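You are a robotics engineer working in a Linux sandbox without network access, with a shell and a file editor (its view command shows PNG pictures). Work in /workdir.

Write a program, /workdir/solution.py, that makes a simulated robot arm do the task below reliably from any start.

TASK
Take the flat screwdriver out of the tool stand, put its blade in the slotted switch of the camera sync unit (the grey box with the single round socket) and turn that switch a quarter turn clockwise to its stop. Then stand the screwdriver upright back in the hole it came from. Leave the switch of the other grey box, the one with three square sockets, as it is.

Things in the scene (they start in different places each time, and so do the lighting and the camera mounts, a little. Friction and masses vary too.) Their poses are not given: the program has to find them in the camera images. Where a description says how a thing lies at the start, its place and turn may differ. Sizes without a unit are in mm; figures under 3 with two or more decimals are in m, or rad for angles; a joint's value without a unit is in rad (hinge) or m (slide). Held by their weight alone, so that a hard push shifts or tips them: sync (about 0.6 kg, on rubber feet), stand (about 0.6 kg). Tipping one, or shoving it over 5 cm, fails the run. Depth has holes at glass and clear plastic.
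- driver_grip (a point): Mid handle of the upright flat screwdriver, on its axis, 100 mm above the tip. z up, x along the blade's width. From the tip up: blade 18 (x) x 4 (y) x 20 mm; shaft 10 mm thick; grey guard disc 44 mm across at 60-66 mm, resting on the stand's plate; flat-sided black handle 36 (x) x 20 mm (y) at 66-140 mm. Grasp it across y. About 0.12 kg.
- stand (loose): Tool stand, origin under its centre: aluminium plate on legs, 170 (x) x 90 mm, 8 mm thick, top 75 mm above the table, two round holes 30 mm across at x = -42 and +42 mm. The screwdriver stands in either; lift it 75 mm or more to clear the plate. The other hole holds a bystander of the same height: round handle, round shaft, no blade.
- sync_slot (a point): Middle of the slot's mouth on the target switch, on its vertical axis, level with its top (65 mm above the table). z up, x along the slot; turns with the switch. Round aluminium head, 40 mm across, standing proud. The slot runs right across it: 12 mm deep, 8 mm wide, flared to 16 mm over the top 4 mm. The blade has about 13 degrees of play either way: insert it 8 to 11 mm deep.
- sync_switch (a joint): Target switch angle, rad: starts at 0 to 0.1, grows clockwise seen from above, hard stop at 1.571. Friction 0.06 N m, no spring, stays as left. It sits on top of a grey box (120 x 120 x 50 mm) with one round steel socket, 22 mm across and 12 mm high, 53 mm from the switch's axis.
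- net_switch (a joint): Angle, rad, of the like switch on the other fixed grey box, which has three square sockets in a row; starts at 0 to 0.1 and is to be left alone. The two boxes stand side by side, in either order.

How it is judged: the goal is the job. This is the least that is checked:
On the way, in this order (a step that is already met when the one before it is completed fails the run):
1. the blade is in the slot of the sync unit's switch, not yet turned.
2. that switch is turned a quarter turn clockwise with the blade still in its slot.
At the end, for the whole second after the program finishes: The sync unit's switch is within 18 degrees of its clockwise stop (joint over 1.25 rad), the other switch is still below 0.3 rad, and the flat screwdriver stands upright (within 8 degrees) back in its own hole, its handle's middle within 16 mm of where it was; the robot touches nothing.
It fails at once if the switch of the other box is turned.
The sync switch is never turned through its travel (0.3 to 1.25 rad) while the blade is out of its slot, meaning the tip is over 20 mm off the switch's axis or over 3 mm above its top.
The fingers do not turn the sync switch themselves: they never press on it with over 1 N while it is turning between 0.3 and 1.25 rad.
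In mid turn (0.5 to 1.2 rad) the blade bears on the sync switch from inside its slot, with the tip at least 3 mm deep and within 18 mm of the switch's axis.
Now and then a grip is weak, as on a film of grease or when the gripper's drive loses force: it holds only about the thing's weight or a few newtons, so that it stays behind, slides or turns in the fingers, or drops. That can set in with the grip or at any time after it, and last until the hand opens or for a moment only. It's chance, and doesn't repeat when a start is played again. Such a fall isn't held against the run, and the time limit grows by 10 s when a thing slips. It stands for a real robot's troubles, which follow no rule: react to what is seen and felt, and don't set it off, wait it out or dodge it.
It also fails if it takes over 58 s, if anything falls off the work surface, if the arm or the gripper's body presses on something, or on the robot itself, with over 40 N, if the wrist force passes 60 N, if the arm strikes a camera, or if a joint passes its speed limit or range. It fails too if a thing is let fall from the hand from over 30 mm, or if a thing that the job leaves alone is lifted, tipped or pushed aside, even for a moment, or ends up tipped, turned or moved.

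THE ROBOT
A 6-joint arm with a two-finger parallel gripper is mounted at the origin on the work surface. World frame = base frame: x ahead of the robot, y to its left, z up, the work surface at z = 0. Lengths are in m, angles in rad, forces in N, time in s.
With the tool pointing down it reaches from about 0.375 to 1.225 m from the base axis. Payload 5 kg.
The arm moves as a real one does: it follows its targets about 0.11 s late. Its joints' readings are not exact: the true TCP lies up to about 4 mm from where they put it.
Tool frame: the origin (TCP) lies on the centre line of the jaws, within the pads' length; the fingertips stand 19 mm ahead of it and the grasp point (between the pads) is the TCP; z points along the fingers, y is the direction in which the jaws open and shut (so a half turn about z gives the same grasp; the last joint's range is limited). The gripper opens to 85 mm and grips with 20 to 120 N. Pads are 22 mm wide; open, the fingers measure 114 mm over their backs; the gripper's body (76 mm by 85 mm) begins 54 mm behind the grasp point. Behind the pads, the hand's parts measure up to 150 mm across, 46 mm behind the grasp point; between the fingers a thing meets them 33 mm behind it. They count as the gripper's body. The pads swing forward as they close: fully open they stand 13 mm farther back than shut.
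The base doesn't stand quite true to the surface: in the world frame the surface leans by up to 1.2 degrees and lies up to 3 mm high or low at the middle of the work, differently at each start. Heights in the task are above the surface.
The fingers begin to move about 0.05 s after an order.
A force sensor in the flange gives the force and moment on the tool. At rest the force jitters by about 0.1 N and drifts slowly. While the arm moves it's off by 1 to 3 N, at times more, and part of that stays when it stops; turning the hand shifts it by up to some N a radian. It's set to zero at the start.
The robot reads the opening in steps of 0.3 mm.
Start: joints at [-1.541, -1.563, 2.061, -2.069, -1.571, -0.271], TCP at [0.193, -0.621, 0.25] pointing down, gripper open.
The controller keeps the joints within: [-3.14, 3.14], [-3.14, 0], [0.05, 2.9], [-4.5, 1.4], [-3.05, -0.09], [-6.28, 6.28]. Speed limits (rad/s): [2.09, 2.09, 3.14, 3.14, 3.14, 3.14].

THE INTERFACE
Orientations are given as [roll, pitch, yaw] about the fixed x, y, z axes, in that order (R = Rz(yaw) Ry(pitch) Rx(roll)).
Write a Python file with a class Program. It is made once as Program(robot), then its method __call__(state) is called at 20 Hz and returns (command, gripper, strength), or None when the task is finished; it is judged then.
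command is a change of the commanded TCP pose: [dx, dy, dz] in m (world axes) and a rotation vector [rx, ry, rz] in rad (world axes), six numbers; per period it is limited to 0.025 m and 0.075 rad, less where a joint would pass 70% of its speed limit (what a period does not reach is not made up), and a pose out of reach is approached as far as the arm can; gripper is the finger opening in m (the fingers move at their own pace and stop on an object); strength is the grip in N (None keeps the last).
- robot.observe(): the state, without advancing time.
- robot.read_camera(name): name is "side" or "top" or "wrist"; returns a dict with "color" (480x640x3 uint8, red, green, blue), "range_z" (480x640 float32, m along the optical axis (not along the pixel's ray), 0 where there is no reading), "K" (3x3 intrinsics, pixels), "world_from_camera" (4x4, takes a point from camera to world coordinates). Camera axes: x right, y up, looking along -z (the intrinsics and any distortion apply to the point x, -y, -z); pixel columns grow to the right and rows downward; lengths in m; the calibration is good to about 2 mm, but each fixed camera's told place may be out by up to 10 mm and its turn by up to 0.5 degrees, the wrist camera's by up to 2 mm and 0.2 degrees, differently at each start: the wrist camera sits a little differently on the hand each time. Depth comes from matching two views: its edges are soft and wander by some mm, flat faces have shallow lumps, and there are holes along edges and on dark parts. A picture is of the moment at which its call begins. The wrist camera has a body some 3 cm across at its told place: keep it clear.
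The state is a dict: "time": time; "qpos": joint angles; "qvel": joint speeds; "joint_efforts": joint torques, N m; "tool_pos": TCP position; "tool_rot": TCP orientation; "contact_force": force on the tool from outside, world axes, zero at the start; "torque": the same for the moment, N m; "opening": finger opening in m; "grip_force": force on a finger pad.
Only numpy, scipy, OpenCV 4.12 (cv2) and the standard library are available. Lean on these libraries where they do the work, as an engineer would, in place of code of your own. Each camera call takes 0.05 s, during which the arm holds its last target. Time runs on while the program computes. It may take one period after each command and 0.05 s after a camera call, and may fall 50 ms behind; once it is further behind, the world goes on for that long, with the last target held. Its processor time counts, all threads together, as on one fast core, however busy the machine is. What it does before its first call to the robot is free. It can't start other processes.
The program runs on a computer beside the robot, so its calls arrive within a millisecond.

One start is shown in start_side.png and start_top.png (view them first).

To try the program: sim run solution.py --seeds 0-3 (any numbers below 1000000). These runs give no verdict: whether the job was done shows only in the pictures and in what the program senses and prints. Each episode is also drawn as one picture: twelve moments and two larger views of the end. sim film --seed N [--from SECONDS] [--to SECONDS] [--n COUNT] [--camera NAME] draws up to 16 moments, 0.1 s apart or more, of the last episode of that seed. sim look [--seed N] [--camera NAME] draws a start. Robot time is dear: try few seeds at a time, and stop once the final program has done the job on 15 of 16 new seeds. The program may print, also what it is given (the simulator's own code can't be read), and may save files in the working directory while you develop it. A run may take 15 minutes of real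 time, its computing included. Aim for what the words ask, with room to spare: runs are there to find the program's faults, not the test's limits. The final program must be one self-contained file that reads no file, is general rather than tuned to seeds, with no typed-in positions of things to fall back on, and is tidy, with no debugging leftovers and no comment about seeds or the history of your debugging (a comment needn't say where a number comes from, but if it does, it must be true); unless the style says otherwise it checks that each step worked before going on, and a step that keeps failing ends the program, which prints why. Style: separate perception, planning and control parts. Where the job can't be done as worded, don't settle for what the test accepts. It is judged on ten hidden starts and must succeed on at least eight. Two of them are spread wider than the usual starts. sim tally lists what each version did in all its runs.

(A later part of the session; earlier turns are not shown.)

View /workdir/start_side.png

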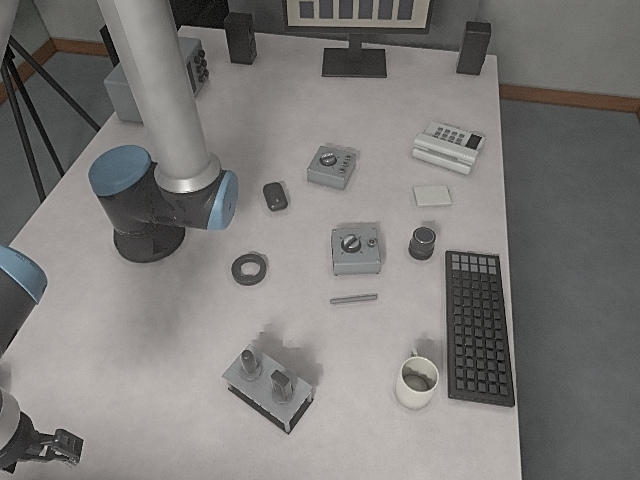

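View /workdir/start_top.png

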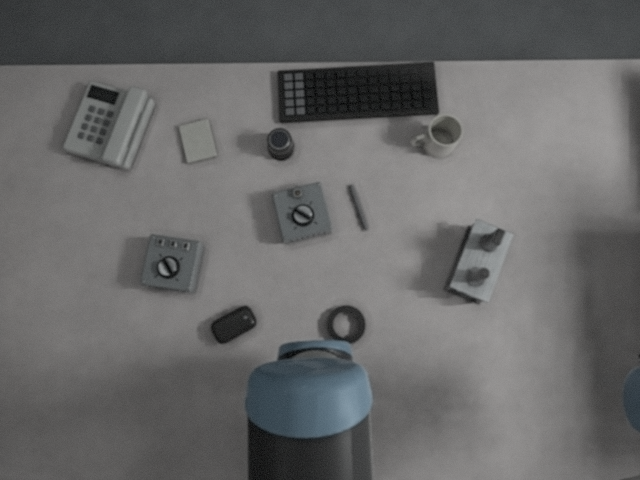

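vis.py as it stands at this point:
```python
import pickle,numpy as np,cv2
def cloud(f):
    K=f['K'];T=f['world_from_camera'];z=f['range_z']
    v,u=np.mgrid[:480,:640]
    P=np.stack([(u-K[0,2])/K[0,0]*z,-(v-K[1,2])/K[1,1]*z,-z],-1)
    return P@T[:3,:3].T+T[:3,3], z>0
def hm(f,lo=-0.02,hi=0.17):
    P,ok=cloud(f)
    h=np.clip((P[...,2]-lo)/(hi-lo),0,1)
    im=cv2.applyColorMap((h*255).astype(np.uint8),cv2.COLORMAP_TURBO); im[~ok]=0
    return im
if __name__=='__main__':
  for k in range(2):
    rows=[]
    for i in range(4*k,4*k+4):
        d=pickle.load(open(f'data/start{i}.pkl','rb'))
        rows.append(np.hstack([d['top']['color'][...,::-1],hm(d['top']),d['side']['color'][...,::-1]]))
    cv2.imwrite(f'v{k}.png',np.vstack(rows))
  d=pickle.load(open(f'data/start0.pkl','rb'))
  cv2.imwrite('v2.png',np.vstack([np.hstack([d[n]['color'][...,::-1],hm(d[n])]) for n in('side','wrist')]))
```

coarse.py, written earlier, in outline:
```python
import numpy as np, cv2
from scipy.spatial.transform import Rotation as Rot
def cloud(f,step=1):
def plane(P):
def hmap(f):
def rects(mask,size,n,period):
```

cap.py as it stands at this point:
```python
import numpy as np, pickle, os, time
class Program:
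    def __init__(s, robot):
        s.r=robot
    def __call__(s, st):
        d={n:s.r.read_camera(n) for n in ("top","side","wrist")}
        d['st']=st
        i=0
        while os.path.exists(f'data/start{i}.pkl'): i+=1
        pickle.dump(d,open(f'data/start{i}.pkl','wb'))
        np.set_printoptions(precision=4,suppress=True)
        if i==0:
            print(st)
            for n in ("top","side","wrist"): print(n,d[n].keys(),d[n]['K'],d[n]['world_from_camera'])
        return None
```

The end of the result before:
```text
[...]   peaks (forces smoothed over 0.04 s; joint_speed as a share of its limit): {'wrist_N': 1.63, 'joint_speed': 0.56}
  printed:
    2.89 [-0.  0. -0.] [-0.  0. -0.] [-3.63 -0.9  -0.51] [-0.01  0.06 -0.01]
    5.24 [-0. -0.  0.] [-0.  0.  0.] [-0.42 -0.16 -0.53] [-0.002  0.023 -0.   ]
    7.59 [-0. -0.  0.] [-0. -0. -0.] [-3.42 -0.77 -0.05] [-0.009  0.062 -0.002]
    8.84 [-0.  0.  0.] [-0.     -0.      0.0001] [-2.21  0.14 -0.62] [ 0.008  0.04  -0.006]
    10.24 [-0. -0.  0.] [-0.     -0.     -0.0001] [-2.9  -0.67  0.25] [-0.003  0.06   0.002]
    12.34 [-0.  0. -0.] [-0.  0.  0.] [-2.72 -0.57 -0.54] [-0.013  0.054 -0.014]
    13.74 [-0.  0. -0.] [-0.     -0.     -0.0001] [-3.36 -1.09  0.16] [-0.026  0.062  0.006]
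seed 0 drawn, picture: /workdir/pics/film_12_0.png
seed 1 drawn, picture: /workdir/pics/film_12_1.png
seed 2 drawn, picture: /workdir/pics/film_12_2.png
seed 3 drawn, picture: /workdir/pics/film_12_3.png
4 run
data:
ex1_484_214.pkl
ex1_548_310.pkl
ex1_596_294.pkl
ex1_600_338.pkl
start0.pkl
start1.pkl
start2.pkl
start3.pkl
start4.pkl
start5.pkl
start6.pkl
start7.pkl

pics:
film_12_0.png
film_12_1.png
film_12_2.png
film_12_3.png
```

```bash
cd /workdir; cat > v3.py <<'E'
from vis import *
import glob
fs=sorted(glob.glob('data/ex1_*'))
for k,names in enumerate([('stand','stand90','standlow'),('box0','boxr0','box1')]):
    rows=[]
    for f in fs[:2]:
        d=pickle.load(open(f,'rb'))
        rows.append(np.hstack([d[n]['color'][...,::-1] for n in names]))
        rows.append(np.hstack([hm(d[n],*( (0.05,0.16) if k==0 else (0.03,0.08))) for n in names]))
    cv2.imwrite(f'v{k}.png',np.vstack(rows))
E
python3 v3.py
```

View /workdir/v0.png

View /workdir/v1.png

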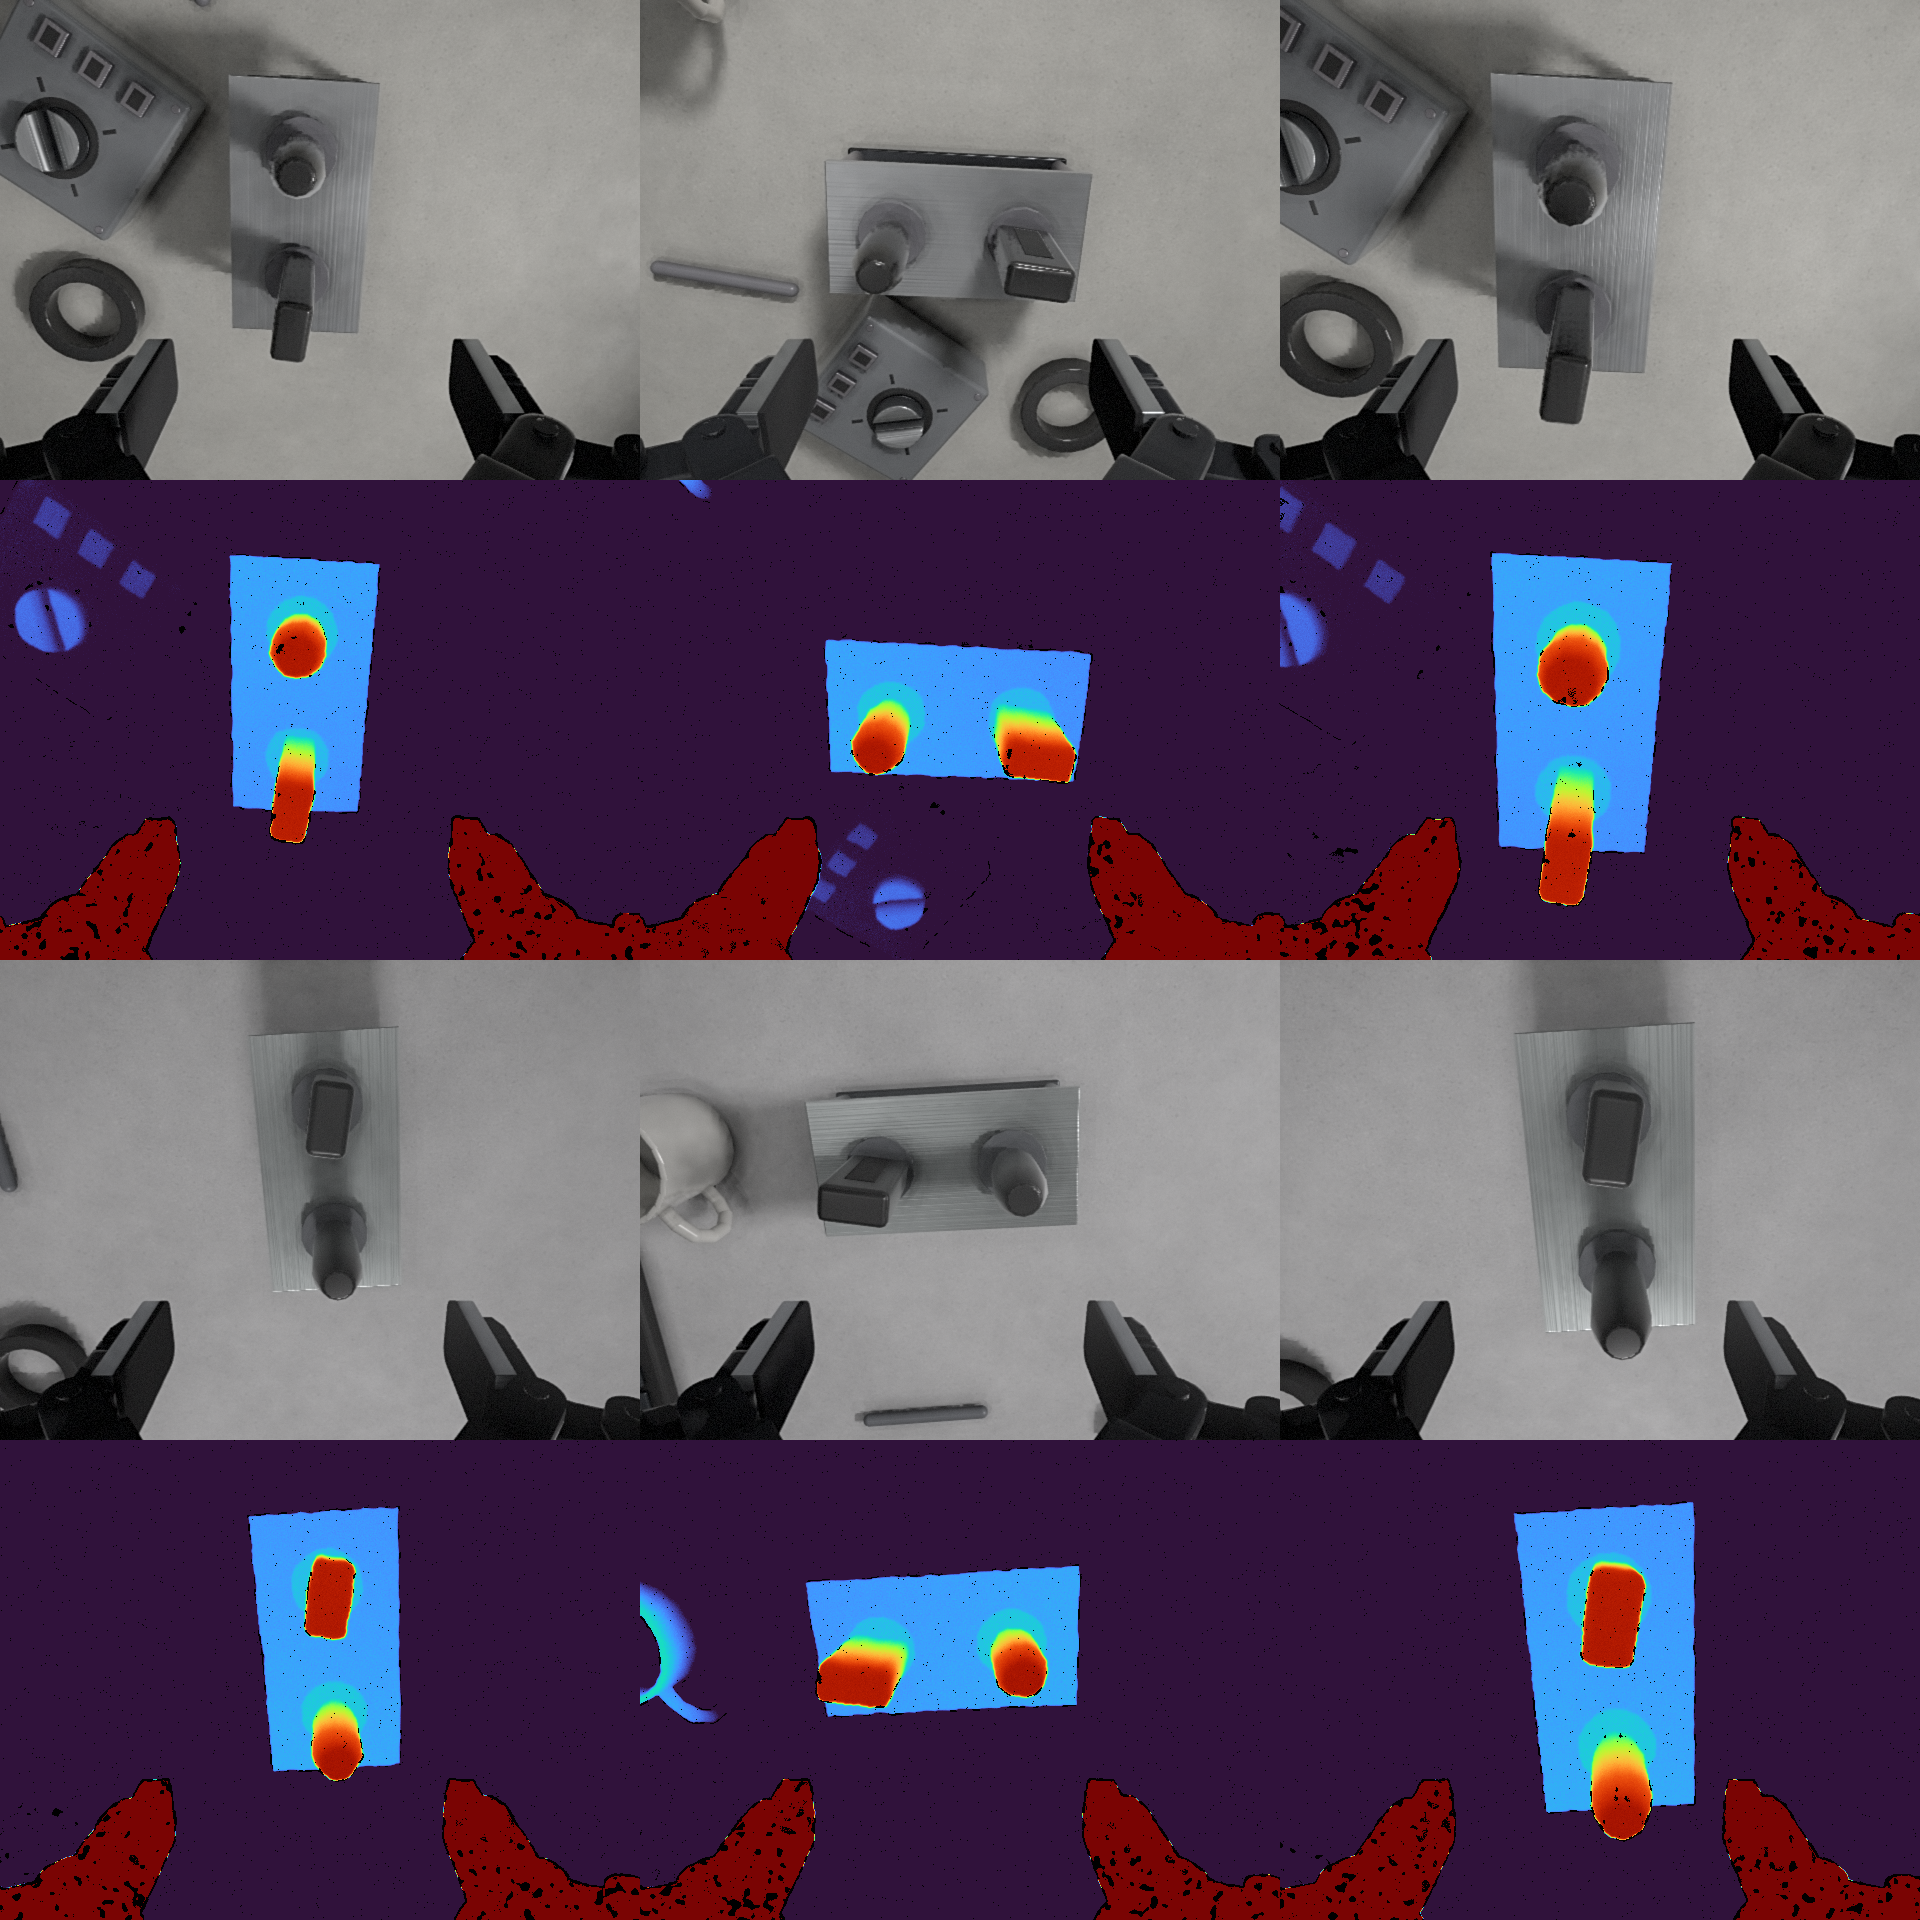

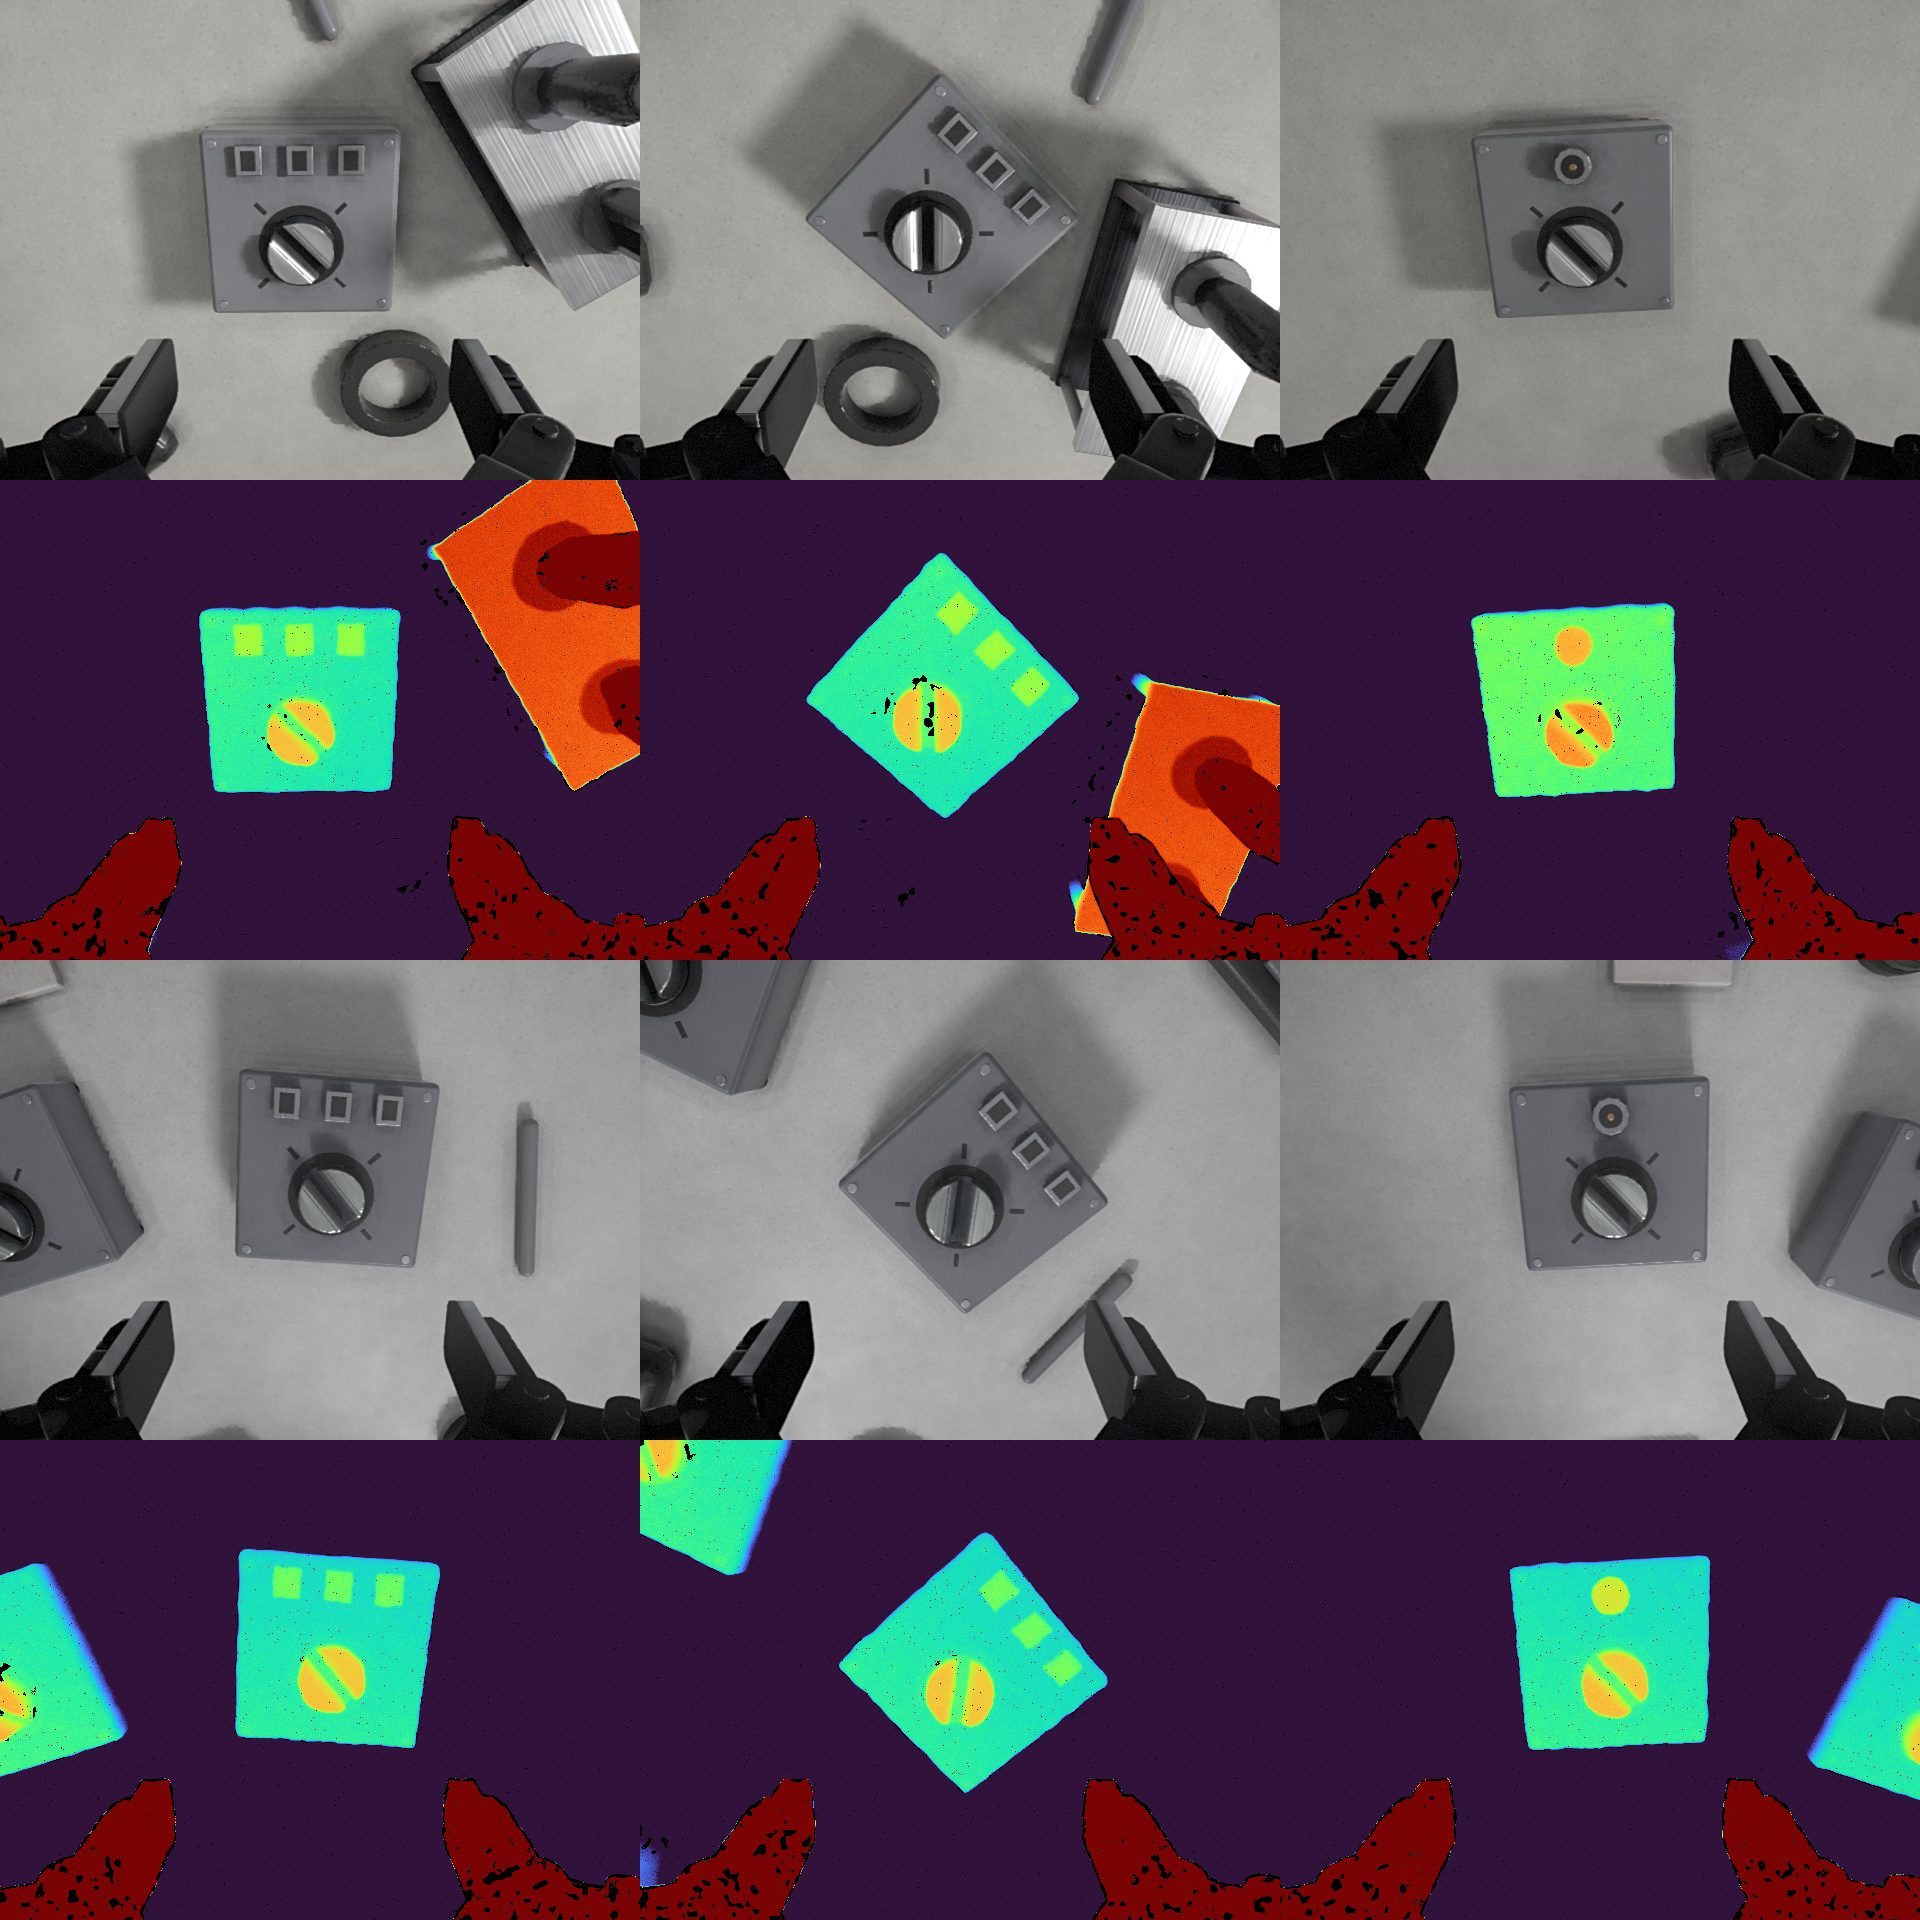

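```bash
cd /workdir; cat > v4.py <<'E'
from vis import *
import glob
from coarse import plane
np.set_printoptions(precision=4,suppress=True,linewidth=150)
fs=sorted(glob.glob('data/ex1_*'))
from scipy.spatial.transform import Rotation as Rot
for f in fs:
    d=pickle.load(open(f,'rb'))
    print(f,d['coarse'][2])
    for n in ('stand','stand90','standlow','box0','boxr0','box1','boxr1'):
        P,ok=cloud(d[n]);P=P[ok];c=plane(P[::10]);h=P[:,2]-P[:,:2]@c[:2]-c[2]
        tp=d[n]['st']['tool_pos']
        k=np.linalg.norm(P[:,:2]-tp[:2],axis=1)<0.06
        hist,e=np.histogram(h[k],np.arange(0.04,0.15,0.0005))
        from scipy.signal import find_peaks
        pk=find_peaks(hist,height=150,distance=6)[0]
        print(' ',n,c,'z here %.4f'%(tp[:2]@c[:2]+c[2]),'sd %.4f'%h[abs(h)<0.003].std(),e[pk]+0.00025)
    T=d['stand']['world_from_camera'];st=d['stand']['st'];R=Rot.from_euler('xyz',st['tool_rot']).as_matrix()
    print(R.T@(T[:3,3]-st['tool_pos']),Rot.from_matrix(R.T@T[:3,:3]).as_euler('xyz',degrees=True),d['stand']['K'].ravel())
# profile plots of the handles
d=pickle.load(open(fs[0],'rb'))
im=np.full((1000,1500,3),255,np.uint8)
for n,col in(('stand',(255,0,0)),('stand90',(0,0,255))):
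    P,ok=cloud(d[n]);P=P[ok];t=d['coarse'][1];a=t[2]
    Q=(P-[t[0],t[1],0])@Rot.from_euler('z',a).as_matrix()
    Q=Q[(Q[:,2]>0.07)&(Q[:,2]<0.16)&(abs(Q[:,0])<0.09)&(abs(Q[:,1])<0.04)]
    im[(500-(Q[:,2]-0.06)*5000).astype(int),(500+Q[:,0]*5000).astype(int)]=col
    S=Q[Q[:,2]>0.09]
    im[(750-S[:,1]*5000).astype(int),(500+S[:,0]*5000).astype(int)]=col
    S=Q[Q[:,0]<0]
    im[(500-(S[:,2]-0.06)*5000).astype(int),(1250+S[:,1]*5000).astype(int)]=col
cv2.imwrite('v0.png',im)
E
python3 v4.py
```

View /workdir/v0.png

```text
data/ex1_484_214.pkl [ 0.0178  0.0003 -0.0058]
  stand [ 0.0143  0.0136 -0.0067] z here -0.0027 sd 0.0008 [0.0748 0.0808]
  stand90 [ 0.0176  0.0154 -0.008 ] z here -0.0027 sd 0.0008 [0.0748 0.0808]
  standlow [ 0.0142  0.0137 -0.0068] z here -0.0028 sd 0.0007 [0.0748 0.0808]
  box0 [ 0.0135  0.0138 -0.0078] z here -0.0021 sd 0.0007 [0.0503 0.0563 0.0648]
  boxr0 [ 0.0123  0.012  -0.0073] z here -0.0021 sd 0.0008 [0.0503 0.0563 0.0648]
  box1 [ 0.0102  0.0091 -0.0072] z here 0.0009 sd 0.0007 [0.0503 0.0538 0.0653]
  boxr1 [ 0.0095  0.007  -0.0062] z here 0.0009 sd 0.0007 [0.0503 0.0538 0.0653]
[ 0.0813  0.0025 -0.1233] [161.3282  -0.0065  89.9479] [477.0614   0.     322.2678   0.     477.0614 245.5326   0.       0.       1.    ]
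data/ex1_548_310.pkl [-0.0193  0.0066  0.0029]
  stand [-0.0212  0.0069  0.012 ] z here -0.0017 sd 0.0008 [0.0753 0.0813]
  stand90 [-0.018   0.008   0.0107] z here -0.0017 sd 0.0008 [0.0753 0.0813]
  standlow [-0.0212  0.0069  0.0121] z here -0.0017 sd 0.0007 [0.0753 0.0813]
  box0 [-0.0251  0.0041  0.0115] z here -0.0031 sd 0.0008 [0.0503 0.0533 0.0563 0.0653]
  boxr0 [-0.0252  0.0023  0.0118] z here -0.0031 sd 0.0007 [0.0503 0.0533 0.0563 0.0653]
  box1 [-0.0263  0.0011  0.0119] z here -0.0030 sd 0.0007 [0.0508 0.0628 0.0658]
  boxr1 [-0.0258 -0.0006  0.0122] z here -0.0030 sd 0.0007 [0.0508 0.0538 0.0653]
[ 0.0813  0.0025 -0.1233] [161.3281  -0.0071  89.9478] [477.0614   0.     322.2678   0.     477.0614 245.5326   0.       0.       1.    ]
data/ex1_596_294.pkl [0.0069 0.0152 0.0063]
  stand [-0.0005  0.0192  0.0008] z here -0.0052 sd 0.0008 [0.0753 0.0813]
  stand90 [-0.0007  0.0217  0.0016] z here -0.0052 sd 0.0008 [0.0753 0.0813]
  standlow [-0.0006  0.0191  0.0008] z here -0.0052 sd 0.0007 [0.0753 0.0813]
  box0 [-0.0039  0.0176  0.0007] z here -0.0009 sd 0.0007 [0.0503 0.0538 0.0653]
  boxr0 [-0.0028  0.0167  0.0002] z here -0.0009 sd 0.0007 [0.0503 0.0533 0.0653]
  box1 [-0.0054  0.0141  0.0018] z here 0.0036 sd 0.0007 [0.0503 0.0533 0.0563 0.0653]
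  boxr1 [-0.0041  0.0134  0.0013] z here 0.0037 sd 0.0007 [0.0503 0.0533 0.0563 0.0648]
[ 0.0813  0.0025 -0.1233] [161.3286  -0.0063  89.9481] [477.0614   0.     322.2678   0.     477.0614 245.5326   0.       0.       1.    ]
data/ex1_600_338.pkl [-0.0029  0.0128  0.0047]
  stand [-0.0058  0.02    0.0087] z here -0.0015 sd 0.0008 [0.0753 0.0813]
  stand90 [-0.0008  0.0209  0.006 ] z here -0.0016 sd 0.0008 [0.0753 0.0813]
  standlow [-0.006   0.02    0.0088] z here -0.0015 sd 0.0007 [0.0753 0.0813]
  box0 [-0.0079  0.0185  0.0053] z here 0.0037 sd 0.0008 [0.0508 0.0653]
  boxr0 [-0.01    0.017   0.0066] z here 0.0037 sd 0.0007 [0.0508 0.0538 0.0653]
  box1 [-0.0103  0.0153  0.0063] z here 0.0057 sd 0.0007 [0.0503 0.0533 0.0563 0.0653]
  boxr1 [-0.0115  0.0128  0.0077] z here 0.0058 sd 0.0007 [0.0503 0.0533 0.0563 0.0653]
[ 0.0813  0.0025 -0.1233] [161.3279  -0.0061  89.9475] [477.0614   0.     322.2678   0.     477.0614 245.5326   0.       0.       1.    ]
```

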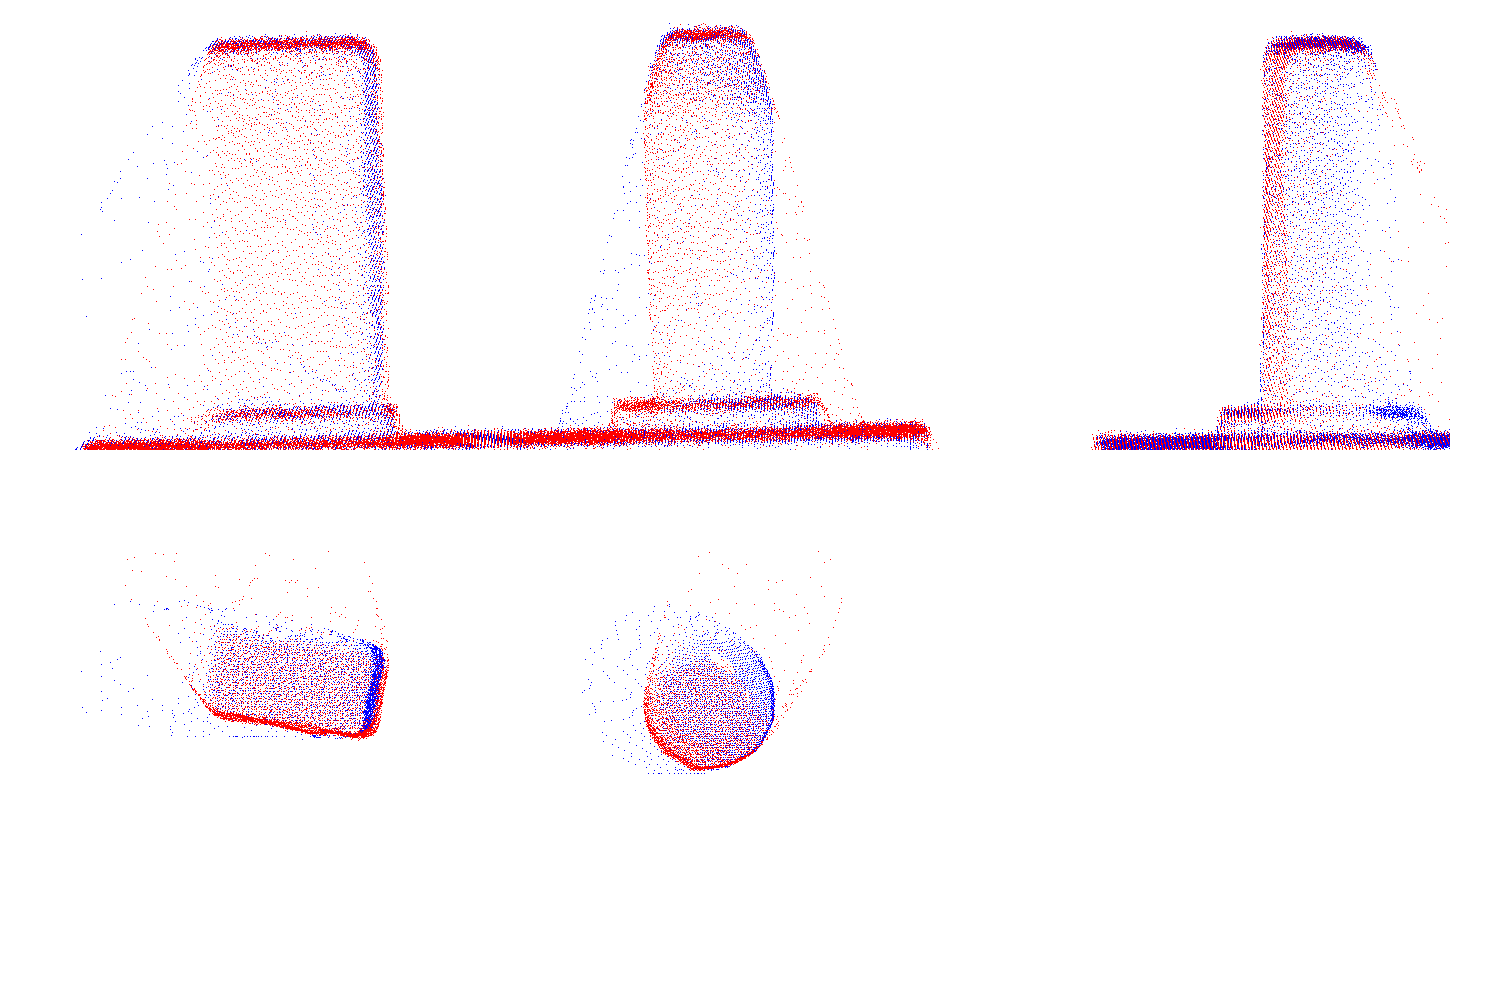

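```bash
cd /workdir; cat > part_percept.py <<'E'
"""Turn the sync unit's switch with the flat screwdriver, then put the screwdriver back.

Poses are 4x4 matrices in the world frame unless their name says otherwise. The screwdriver's
frame has its origin at the tip, z up the shaft and x along the blade's width.
"""
from dataclasses import dataclass

import cv2
import numpy as np
from scipy.optimize import least_squares
from scipy.spatial.transform import Rotation
from scipy.special import expit

cv2.setNumThreads(1)

# Sizes of the things, in m and rad.
BOX_SIZE, BOX_TOP = (0.120, 0.120), 0.050
SWITCH_RADIUS, SWITCH_TOP, SOCKET_DISTANCE = 0.020, 0.065, 0.053
SWITCH_TRAVEL, BLADE_PLAY = np.pi / 2, np.radians(13)
PLATE_SIZE, PLATE_TOP, HOLE_X = (0.170, 0.090), 0.075, 0.042
GUARD_RADIUS, GUARD_BOTTOM, GUARD_TOP = 0.022, 0.060, 0.066
HANDLE_SIZE, DRIVER_LENGTH = (0.036, 0.020), 0.140


class Failure(Exception):
    """A step that cannot be made to work."""


# ---------------------------------------------------------------- geometry

def pose(position=(0, 0, 0), rotvec=(0, 0, 0)):
    matrix = np.eye(4)
    matrix[:3, :3] = Rotation.from_rotvec(rotvec).as_matrix()
    matrix[:3, 3] = position
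    return matrix


def shift(x=0.0, y=0.0, z=0.0, yaw=0.0):
    return pose((x, y, z), (0, 0, yaw))


inv = np.linalg.inv


def transform(matrix, points):
    return points @ matrix[:3, :3].T + matrix[:3, 3]


def yaw_of(matrix):
    return np.arctan2(matrix[1, 0], matrix[0, 0])


def rotvec_of(matrix):
    return Rotation.from_matrix(matrix[:3, :3]).as_rotvec()


def wrap(angle, period=2 * np.pi):
    return (angle + period / 2) % period - period / 2


def box_distance(points, size, rounding=0.0):
    """Signed distance to a centred box (2D or 3D) with rounded corners."""
    excess = np.abs(points) - np.asarray(size) / 2 + rounding
    return np.linalg.norm(np.maximum(excess, 0), axis=-1) + np.minimum(excess.max(-1), 0) - rounding


def into_plane_frame(xy, x, y, yaw):
    c, s = np.cos(yaw), np.sin(yaw)
    return (xy - (x, y)) @ np.array([[c, -s], [s, c]])


# -------------------------------------------------------------- perception

def camera_points(frame, step=1):
    """The depth readings as points in the camera's frame."""
    depth = frame["range_z"][::step, ::step]
    v, u = np.nonzero(depth > 0)
    z, k = depth[v, u], frame["K"]
    return np.column_stack([(u * step - k[0, 2]) / k[0, 0] * z, (k[1, 2] - v * step) / k[1, 1] * z, -z])


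def table_frame(points, near):
    """A frame on the table plane under the pose `near`, with its heading and z up."""
    points = points[np.abs(points[:, 2]) < 0.04]
    if len(points) < 200:
        raise Failure("the table is not in view")
    points = points[::len(points) // 4000 + 1]
    design = np.column_stack([points[:, :2] - near[:2, 3], np.ones(len(points))])
    plane = np.array([0, 0, np.median(points[:, 2])])
    for tolerance in (0.02, 0.01, 0.005, 0.003, 0.003):
        on = np.abs(design @ plane - points[:, 2]) < tolerance
        plane = np.linalg.lstsq(design[on], points[on, 2], rcond=None)[0]
    return pose((*near[:2, 3], plane[2]), (plane[1], -plane[0], 0)) @ shift(yaw=yaw_of(near))


class View:
    """A depth picture as points in a frame that lies on the table."""

    def __init__(self, frame, near, step=1):
        camera = frame["world_from_camera"]
        points = transform(camera, camera_points(frame, step))
        self.table = table_frame(points, near)
        self.points = transform(inv(self.table), points)
        self.eye = transform(inv(self.table), camera[:3, 3])

    def between(self, low, high):
        return self.points[(self.points[:, 2] > low) & (self.points[:, 2] < high)]

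    def fit_outline(self, distance, top, drop, guess, reach):
        """Fit the outline of a level face at height `top`; returns (x, y, yaw) and the misfit.

        Each ray is taken where it crosses the face's plane, and counts as a hit when its
        reading is less than `drop` below the face. Holes in the depth thus carry no weight.
        """
        rays = self.points - self.eye
        crossing = self.eye[:2] + rays[:, :2] * ((top - drop / 2 - self.eye[2]) / rays[:, 2:])
        near = np.flatnonzero((np.abs(crossing - guess[:2]) < reach).all(1))
        near = near[np.abs(distance(into_plane_frame(crossing[near], *guess))) < 0.007]
        if len(near) < 100:
            return np.asarray(guess), 1.0
        near = near[::len(near) // 3000 + 1]
        xy, hit = crossing[near], self.points[near, 2] > top - drop
        fit = least_squares(lambda p: expit(-distance(into_plane_frame(xy, *p)) / 0.0007) - hit,
                            guess, x_scale=(0.001, 0.001, 0.03), ftol=1e-4, max_nfev=25)
        return fit.x, np.mean(np.abs(fit.fun) > 0.5)


class Grid:
    """A square raster in the xy plane of a frame, centred on its origin."""

    def __init__(self, reach, cell):
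        self.cell, self.half = cell, round(reach / cell)
        self.size = 2 * self.half + 1

    def mask(self, points):
        index = np.round(points[:, :2] / self.cell).astype(int) + self.half
        index = index[((index >= 0) & (index < self.size)).all(1)]
        mask = np.zeros((self.size, self.size), np.uint8)
        mask[index[:, 1], index[:, 0]] = 1
        return cv2.morphologyEx(mask, cv2.MORPH_CLOSE, np.ones((2, 2), np.uint8)) if False else mask

    def xy(self, column_row):
        return (np.asarray(column_row) - self.half) * self.cell

    def match(self, mask, distance, reach, yaws, count=1):
        """The best (x, y, yaw, score) of a shape that is filled in the mask and has a clear rim."""
        half = round(reach / self.cell) + 4
        xy = np.stack(np.meshgrid(*[np.arange(-half, half + 1) * self.cell] * 2), -1)
        scores = []
        for yaw in yaws:
            d = distance(into_plane_frame(xy, 0, 0, yaw)) / self.cell
            inside, rim = d < -0.5, (d > 1) & (d < 4)
            kernel = np.float32(inside / inside.sum() - rim / rim.sum())
            scores.append(cv2.filter2D(np.float32(mask), -1, kernel, borderType=cv2.BORDER_CONSTANT))
        best, found = np.max(scores, 0), []
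        for _ in range(count):
            _, score, _, (column, row) = cv2.minMaxLoc(best)
            yaw = yaws[np.argmax([s[row, column] for s in scores])]
            found.append((*self.xy((column, row)), yaw, score))
            cv2.circle(best, (column, row), half, -1, cv2.FILLED)
        return np.array(found)


def lid_outline(xy):
    return box_distance(xy, BOX_SIZE, 0.004)


def plate_outline(xy):
    return box_distance(xy, PLATE_SIZE)


def handle_outline(xy):
    return box_distance(xy, HANDLE_SIZE, 0.004)


def switch_outline(xy):
    """The two lands of the switch's head, halfway down the slot's flare."""
    return np.maximum(np.linalg.norm(xy, axis=-1) - SWITCH_RADIUS, 0.006 - np.abs(xy[..., 1]))


def angles(period, count):
    return (np.arange(count) / count - 0.5) * period


def survey(frame):
    """Rough poses of the stand (or None) and of the boxes, from a fixed camera."""
    view, grid = View(frame, shift(x=0.6)), Grid(0.7, 0.005)
    boxes = grid.match(grid.mask(view.between(0.040, 0.068)), lid_outline, 0.085, angles(np.pi / 2, 10), 2)
    stand = grid.match(grid.mask(view.between(0.066, 0.170)), plate_outline, 0.097, angles(np.pi, 20))
    return tuple([view.table @ shift(x, y, 0, yaw) for x, y, yaw, score in found if score > 0.6]
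                 for found in (stand, boxes))


@dataclass
class Box:
    slot: np.ndarray    # middle of the slot's mouth, x along the slot
    angle: float        # how far the switch is turned clockwise from its other stop
    is_sync: bool


def inspect_box(frame, near):
    """The box near a pose and its switch, from the wrist camera; None if it is not made out."""
    view, grid = View(frame, near), Grid(0.12, 0.0015)
    x, y, yaw, score = grid.match(grid.mask(view.between(0.046, 0.069)), lid_outline, 0.085,
                                  angles(np.pi / 2, 12))[0]
    if score < 0.5:
        return None
    lid, _ = view.fit_outline(lid_outline, BOX_TOP, 0.004, (x, y, yaw), 0.095)
    raised = view.between(BOX_TOP + 0.0045, SWITCH_TOP + 0.004)
    raised = raised[lid_outline(into_plane_frame(raised[:, :2], *lid)) < -0.003]
    x, y, yaw, score = grid.match(grid.mask(raised[raised[:, 2] > SWITCH_TOP - 0.002]), switch_outline,
                                  SWITCH_RADIUS, angles(np.pi, 12))[0]
    if score < 0.5:
        return None
    (x, y, yaw), misfit = view.fit_outline(switch_outline, SWITCH_TOP, 0.002, (x, y, yaw), 0.03)
    raised = raised[np.linalg.norm(raised[:, :2] - (x, y), axis=1) > SWITCH_RADIUS + 0.012]
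    _, _, stats, centres = cv2.connectedComponentsWithStats(grid.mask(raised))
    sockets = grid.xy(centres[1:][stats[1:, cv2.CC_STAT_AREA] * grid.cell ** 2 > 1e-4]) - (x, y)
    if misfit > 0.15 or not len(sockets):
        return None
    is_sync = (len(sockets) == 1 and abs(np.linalg.norm(sockets[0]) - SOCKET_DISTANCE) < 0.006
               and np.median(raised[:, 2]) > BOX_TOP + 0.009)
    # The slot's travel is symmetric about the line from the switch to the sockets.
    towards_sockets = np.arctan2(*sockets.mean(0)[::-1])
    heading = towards_sockets + wrap(lid[2] - towards_sockets, np.pi / 2)
    off_heading = wrap(yaw - heading, np.pi)
    return Box(view.table @ shift(x, y, SWITCH_TOP, heading + off_heading),
               SWITCH_TRAVEL / 2 - off_heading, bool(is_sync))


@dataclass
class Stand:
    plate: np.ndarray   # middle of the plate's top
    driver: np.ndarray  # the flat screwdriver if it stands in a hole, else None


def inspect_stand(frame, near):
    """The stand near a pose and the flat screwdriver in it; None if it is not made out."""
    view, grid = View(frame, near), Grid(0.14, 0.0015)
    x, y, yaw, score = grid.match(grid.mask(view.between(PLATE_TOP - 0.003, 0.16)), plate_outline, 0.097,
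                                  angles(np.pi / 4, 8))[0]
    if score < 0.5:
        return None
    plate, _ = view.fit_outline(plate_outline, PLATE_TOP, 0.004, (x, y, yaw), 0.11)
    stand = Stand(view.table @ shift(*plate[:2], PLATE_TOP, plate[2]), None)
    tip_height = PLATE_TOP - GUARD_BOTTOM
    top = tip_height + DRIVER_LENGTH
    x, y, yaw, score = grid.match(grid.mask(view.between(top - 0.003, top + 0.004)), handle_outline, 0.021,
                                  angles(np.pi, 16))[0]
    (x, y, yaw), misfit = view.fit_outline(handle_outline, top, 0.003, (x, y, yaw), 0.03)
    print('handle', score, misfit)
    if score > 0.65 and misfit < 0.15:
        stand.driver = view.table @ shift(x, y, tip_height, wrap(yaw, np.pi))
    return stand
E
sed -i 's/return cv2.morphologyEx(mask, cv2.MORPH_CLOSE, np.ones((2, 2), np.uint8)) if False else mask/return mask/' part_percept.py
cat > t1.py <<'E'
from part_percept import *
import glob,pickle,time
np.set_printoptions(precision=4,suppress=True,linewidth=150)
for i in range(8):
    d=pickle.load(open(f'data/start{i}.pkl','rb'))
    for n in('top','side'):
        t=time.time();s,b=survey(d[n]);print(i,n,round(time.time()-t,2),[x[:2,3] for x in s],[x[:2,3] for x in b])
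for f in sorted(glob.glob('data/ex1_*')):
    d=pickle.load(open(f,'rb'));b,s,_=d['coarse'];print(f)
    for n in('stand','stand90','standlow'):
        t=time.time();S=inspect_stand(d[n],shift(s[0],s[1],0,s[2]));r=inv(S.plate)@S.driver
        print(n,round(time.time()-t,2),S.plate[:3,3],round(yaw_of(S.plate),3),S.driver[:3,3],round(yaw_of(S.driver),3),r[:3,3])
    for i,x in enumerate(b[np.argsort(b[:,1])]):
        for n in(f'box{i}',f'boxr{i}'):
            t=time.time();B=inspect_box(d[n],shift(x[0],x[1],0,x[2]));print(n,round(time.time()-t,2),B.slot[:3,3],round(yaw_of(B.slot),3),round(B.angle,3),B.is_sync)
E
OPENBLAS_NUM_THREADS=1 python3 t1.py
```

```text
0 top 0.2 [array([ 0.595, -0.29 ])] [array([0.555, 0.035]), array([0.565, 0.35 ])]
0 side 0.19 [array([ 0.6  , -0.285])] [array([0.56, 0.04]), array([0.57  , 0.3549])]
1 top 0.19 [array([ 0.6  , -0.335])] [array([0.525, 0.315]), array([0.52, 0.14])]
1 side 0.18 [array([ 0.59 , -0.335])] [array([0.51 , 0.135]), array([0.51, 0.32])]
2 top 0.21 [array([ 0.485, -0.215])] [array([0.52 , 0.305]), array([ 0.475, -0.05 ])]
2 side 0.18 [array([ 0.485, -0.21 ])] [array([ 0.48 , -0.045]), array([0.525, 0.31 ])]
3 top 0.18 [array([ 0.545, -0.31 ])] [array([0.58 , 0.305]), array([0.6  , 0.095])]
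3 side 0.18 [array([ 0.555, -0.33 ])] [array([0.605, 0.075]), array([0.59 , 0.285])]
4 top 0.17 [array([ 0.635, -0.25 ])] [array([0.545, 0.205]), array([ 0.495, -0.05 ])]
4 side 0.18 [array([ 0.64  , -0.2449])] [array([ 0.495, -0.045]), array([0.545, 0.2  ])]
5 top 0.19 [array([ 0.395, -0.215])] [array([0.67, 0.17]), array([ 0.44 , -0.015])]
5 side 0.2 [array([ 0.4  , -0.205])] [array([0.68, 0.18]), array([ 0.45, -0.01])]
6 top 0.19 [array([ 0.49 , -0.305])] [array([ 0.63, -0.02]), array([0.59 , 0.155])]
6 side 0.19 [array([ 0.495, -0.31 ])] [array([ 0.635, -0.02 ]), array([0.59 , 0.155])]
7 top 0.19 [array([ 0.585, -0.375])] [array([0.505, 0.375]), array([0.54 , 0.165])]
7 side 0.19 [array([ 0.58  , -0.3699])] [array([0.535, 0.165]), array([0.495, 0.38 ])]
data/ex1_484_214.pkl
handle 0.9675090312957764 0.05759637188208617
stand 0.15 [ 0.4786 -0.2029  0.0724] 0.341 [ 0.4412 -0.2154  0.0116] 0.222 [-0.0405  0.0003 -0.06  ]
handle 0.9602888226509094 0.07814992025518341
stand90 0.14 [ 0.4804 -0.2014  0.0724] 0.339 [ 0.4427 -0.2149  0.0115] 0.232 [-0.0413 -0.0008 -0.06  ]
handle 0.9819494485855103 0.06006569685593618
standlow 0.13 [ 0.4787 -0.2031  0.0723] 0.341 [ 0.4418 -0.2157  0.0116] 0.224 [-0.04  0.   -0.06]
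box0 0.12 [ 0.4597 -0.0359  0.0629] 0.514 0.017 False
boxr0 0.13 [ 0.4598 -0.0367  0.0629] 0.524 0.002 False
box1 0.12 [0.5004 0.3174 0.0658] 0.746 0.097 True
boxr1 0.13 [0.5007 0.3167 0.0658] 0.747 0.09 True
data/ex1_548_310.pkl
handle 0.9927797913551331 0.05738434163701068
stand 0.14 [ 0.5518 -0.3175  0.0732] 0.057 [ 0.5932 -0.3146  0.0123] -0.137 [ 0.0427  0.0001 -0.06  ]
handle 0.9783393144607544 0.05045372050816697
stand90 0.13 [ 0.5564 -0.3172  0.0732] 0.06 [ 0.5969 -0.3152  0.0124] -0.109 [ 0.0416 -0.001  -0.06  ]
handle 0.9819494485855103 0.04992603550295858
standlow 0.14 [ 0.5518 -0.3182  0.0732] 0.059 [ 0.5935 -0.3151  0.0123] -0.129 [ 0.0431  0.0001 -0.06  ]
box0 0.12 [0.5926 0.0861 0.062 ] 0.665 0.049 False
boxr0 0.13 [0.5918 0.0841 0.0621] 0.641 0.074 False
box1 0.12 [0.5725 0.2937 0.0622] 1.019 0.08 True
boxr1 0.12 [0.5726 0.2915 0.0622] 1.008 0.094 True
data/ex1_596_294.pkl
handle 0.9891696572303772 0.05299653293709757
stand 0.14 [ 0.5851 -0.2901  0.0699] -0.055 [ 0.6281 -0.2911  0.0098] 0.164 [ 0.0431  0.0001 -0.06  ]
handle 0.9819494485855103 0.05273069679849341
stand90 0.14 [ 0.5883 -0.2871  0.0699] -0.056 [ 0.6299 -0.289   0.0098] 0.158 [ 0.0418 -0.0009 -0.06  ]
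handle 1.0 0.06019095060190951
standlow 0.14 [ 0.5853 -0.2903  0.0699] -0.055 [ 0.6287 -0.2916  0.0098] 0.158 [ 0.0435 -0.0001 -0.06  ]
box0 0.13 [0.5312 0.0411 0.0643] 0.423 0.072 True
boxr0 0.12 [0.5314 0.0392 0.0643] 0.407 0.091 True
box1 0.12 [0.5403 0.3558 0.0689] 0.408 0.058 False
boxr1 0.12 [0.541  0.3542 0.0688] 0.397 0.069 False
data/ex1_600_338.pkl
handle 1.0 0.0639715681919147
stand 0.12 [ 0.5916 -0.3317  0.0736] 0.396 [ 0.5539 -0.3464  0.0135] 0.579 [-0.0405 -0.0002 -0.06  ]
handle 0.9855595827102661 0.05576923076923077
stand90 0.13 [ 0.5937 -0.3284  0.0736] 0.395 [ 0.5558 -0.3439  0.0133] 0.573 [-0.0414 -0.0009 -0.06  ]
handle 0.9927797913551331 0.04582577132486389
standlow 0.13 [ 0.5919 -0.3321  0.0737] 0.397 [ 0.5546 -0.3468  0.0136] 0.569 [-0.0403 -0.0004 -0.06  ]
box0 0.12 [0.4983 0.1444 0.069 ] 0.353 0.09 True
boxr0 0.13 [0.4982 0.1427 0.069 ] 0.382 0.062 True
box1 0.12 [0.4991 0.3186 0.071 ] 0.847 0.035 False
boxr1 0.13 [0.4999 0.3169 0.0711] 0.841 0.04 False
```

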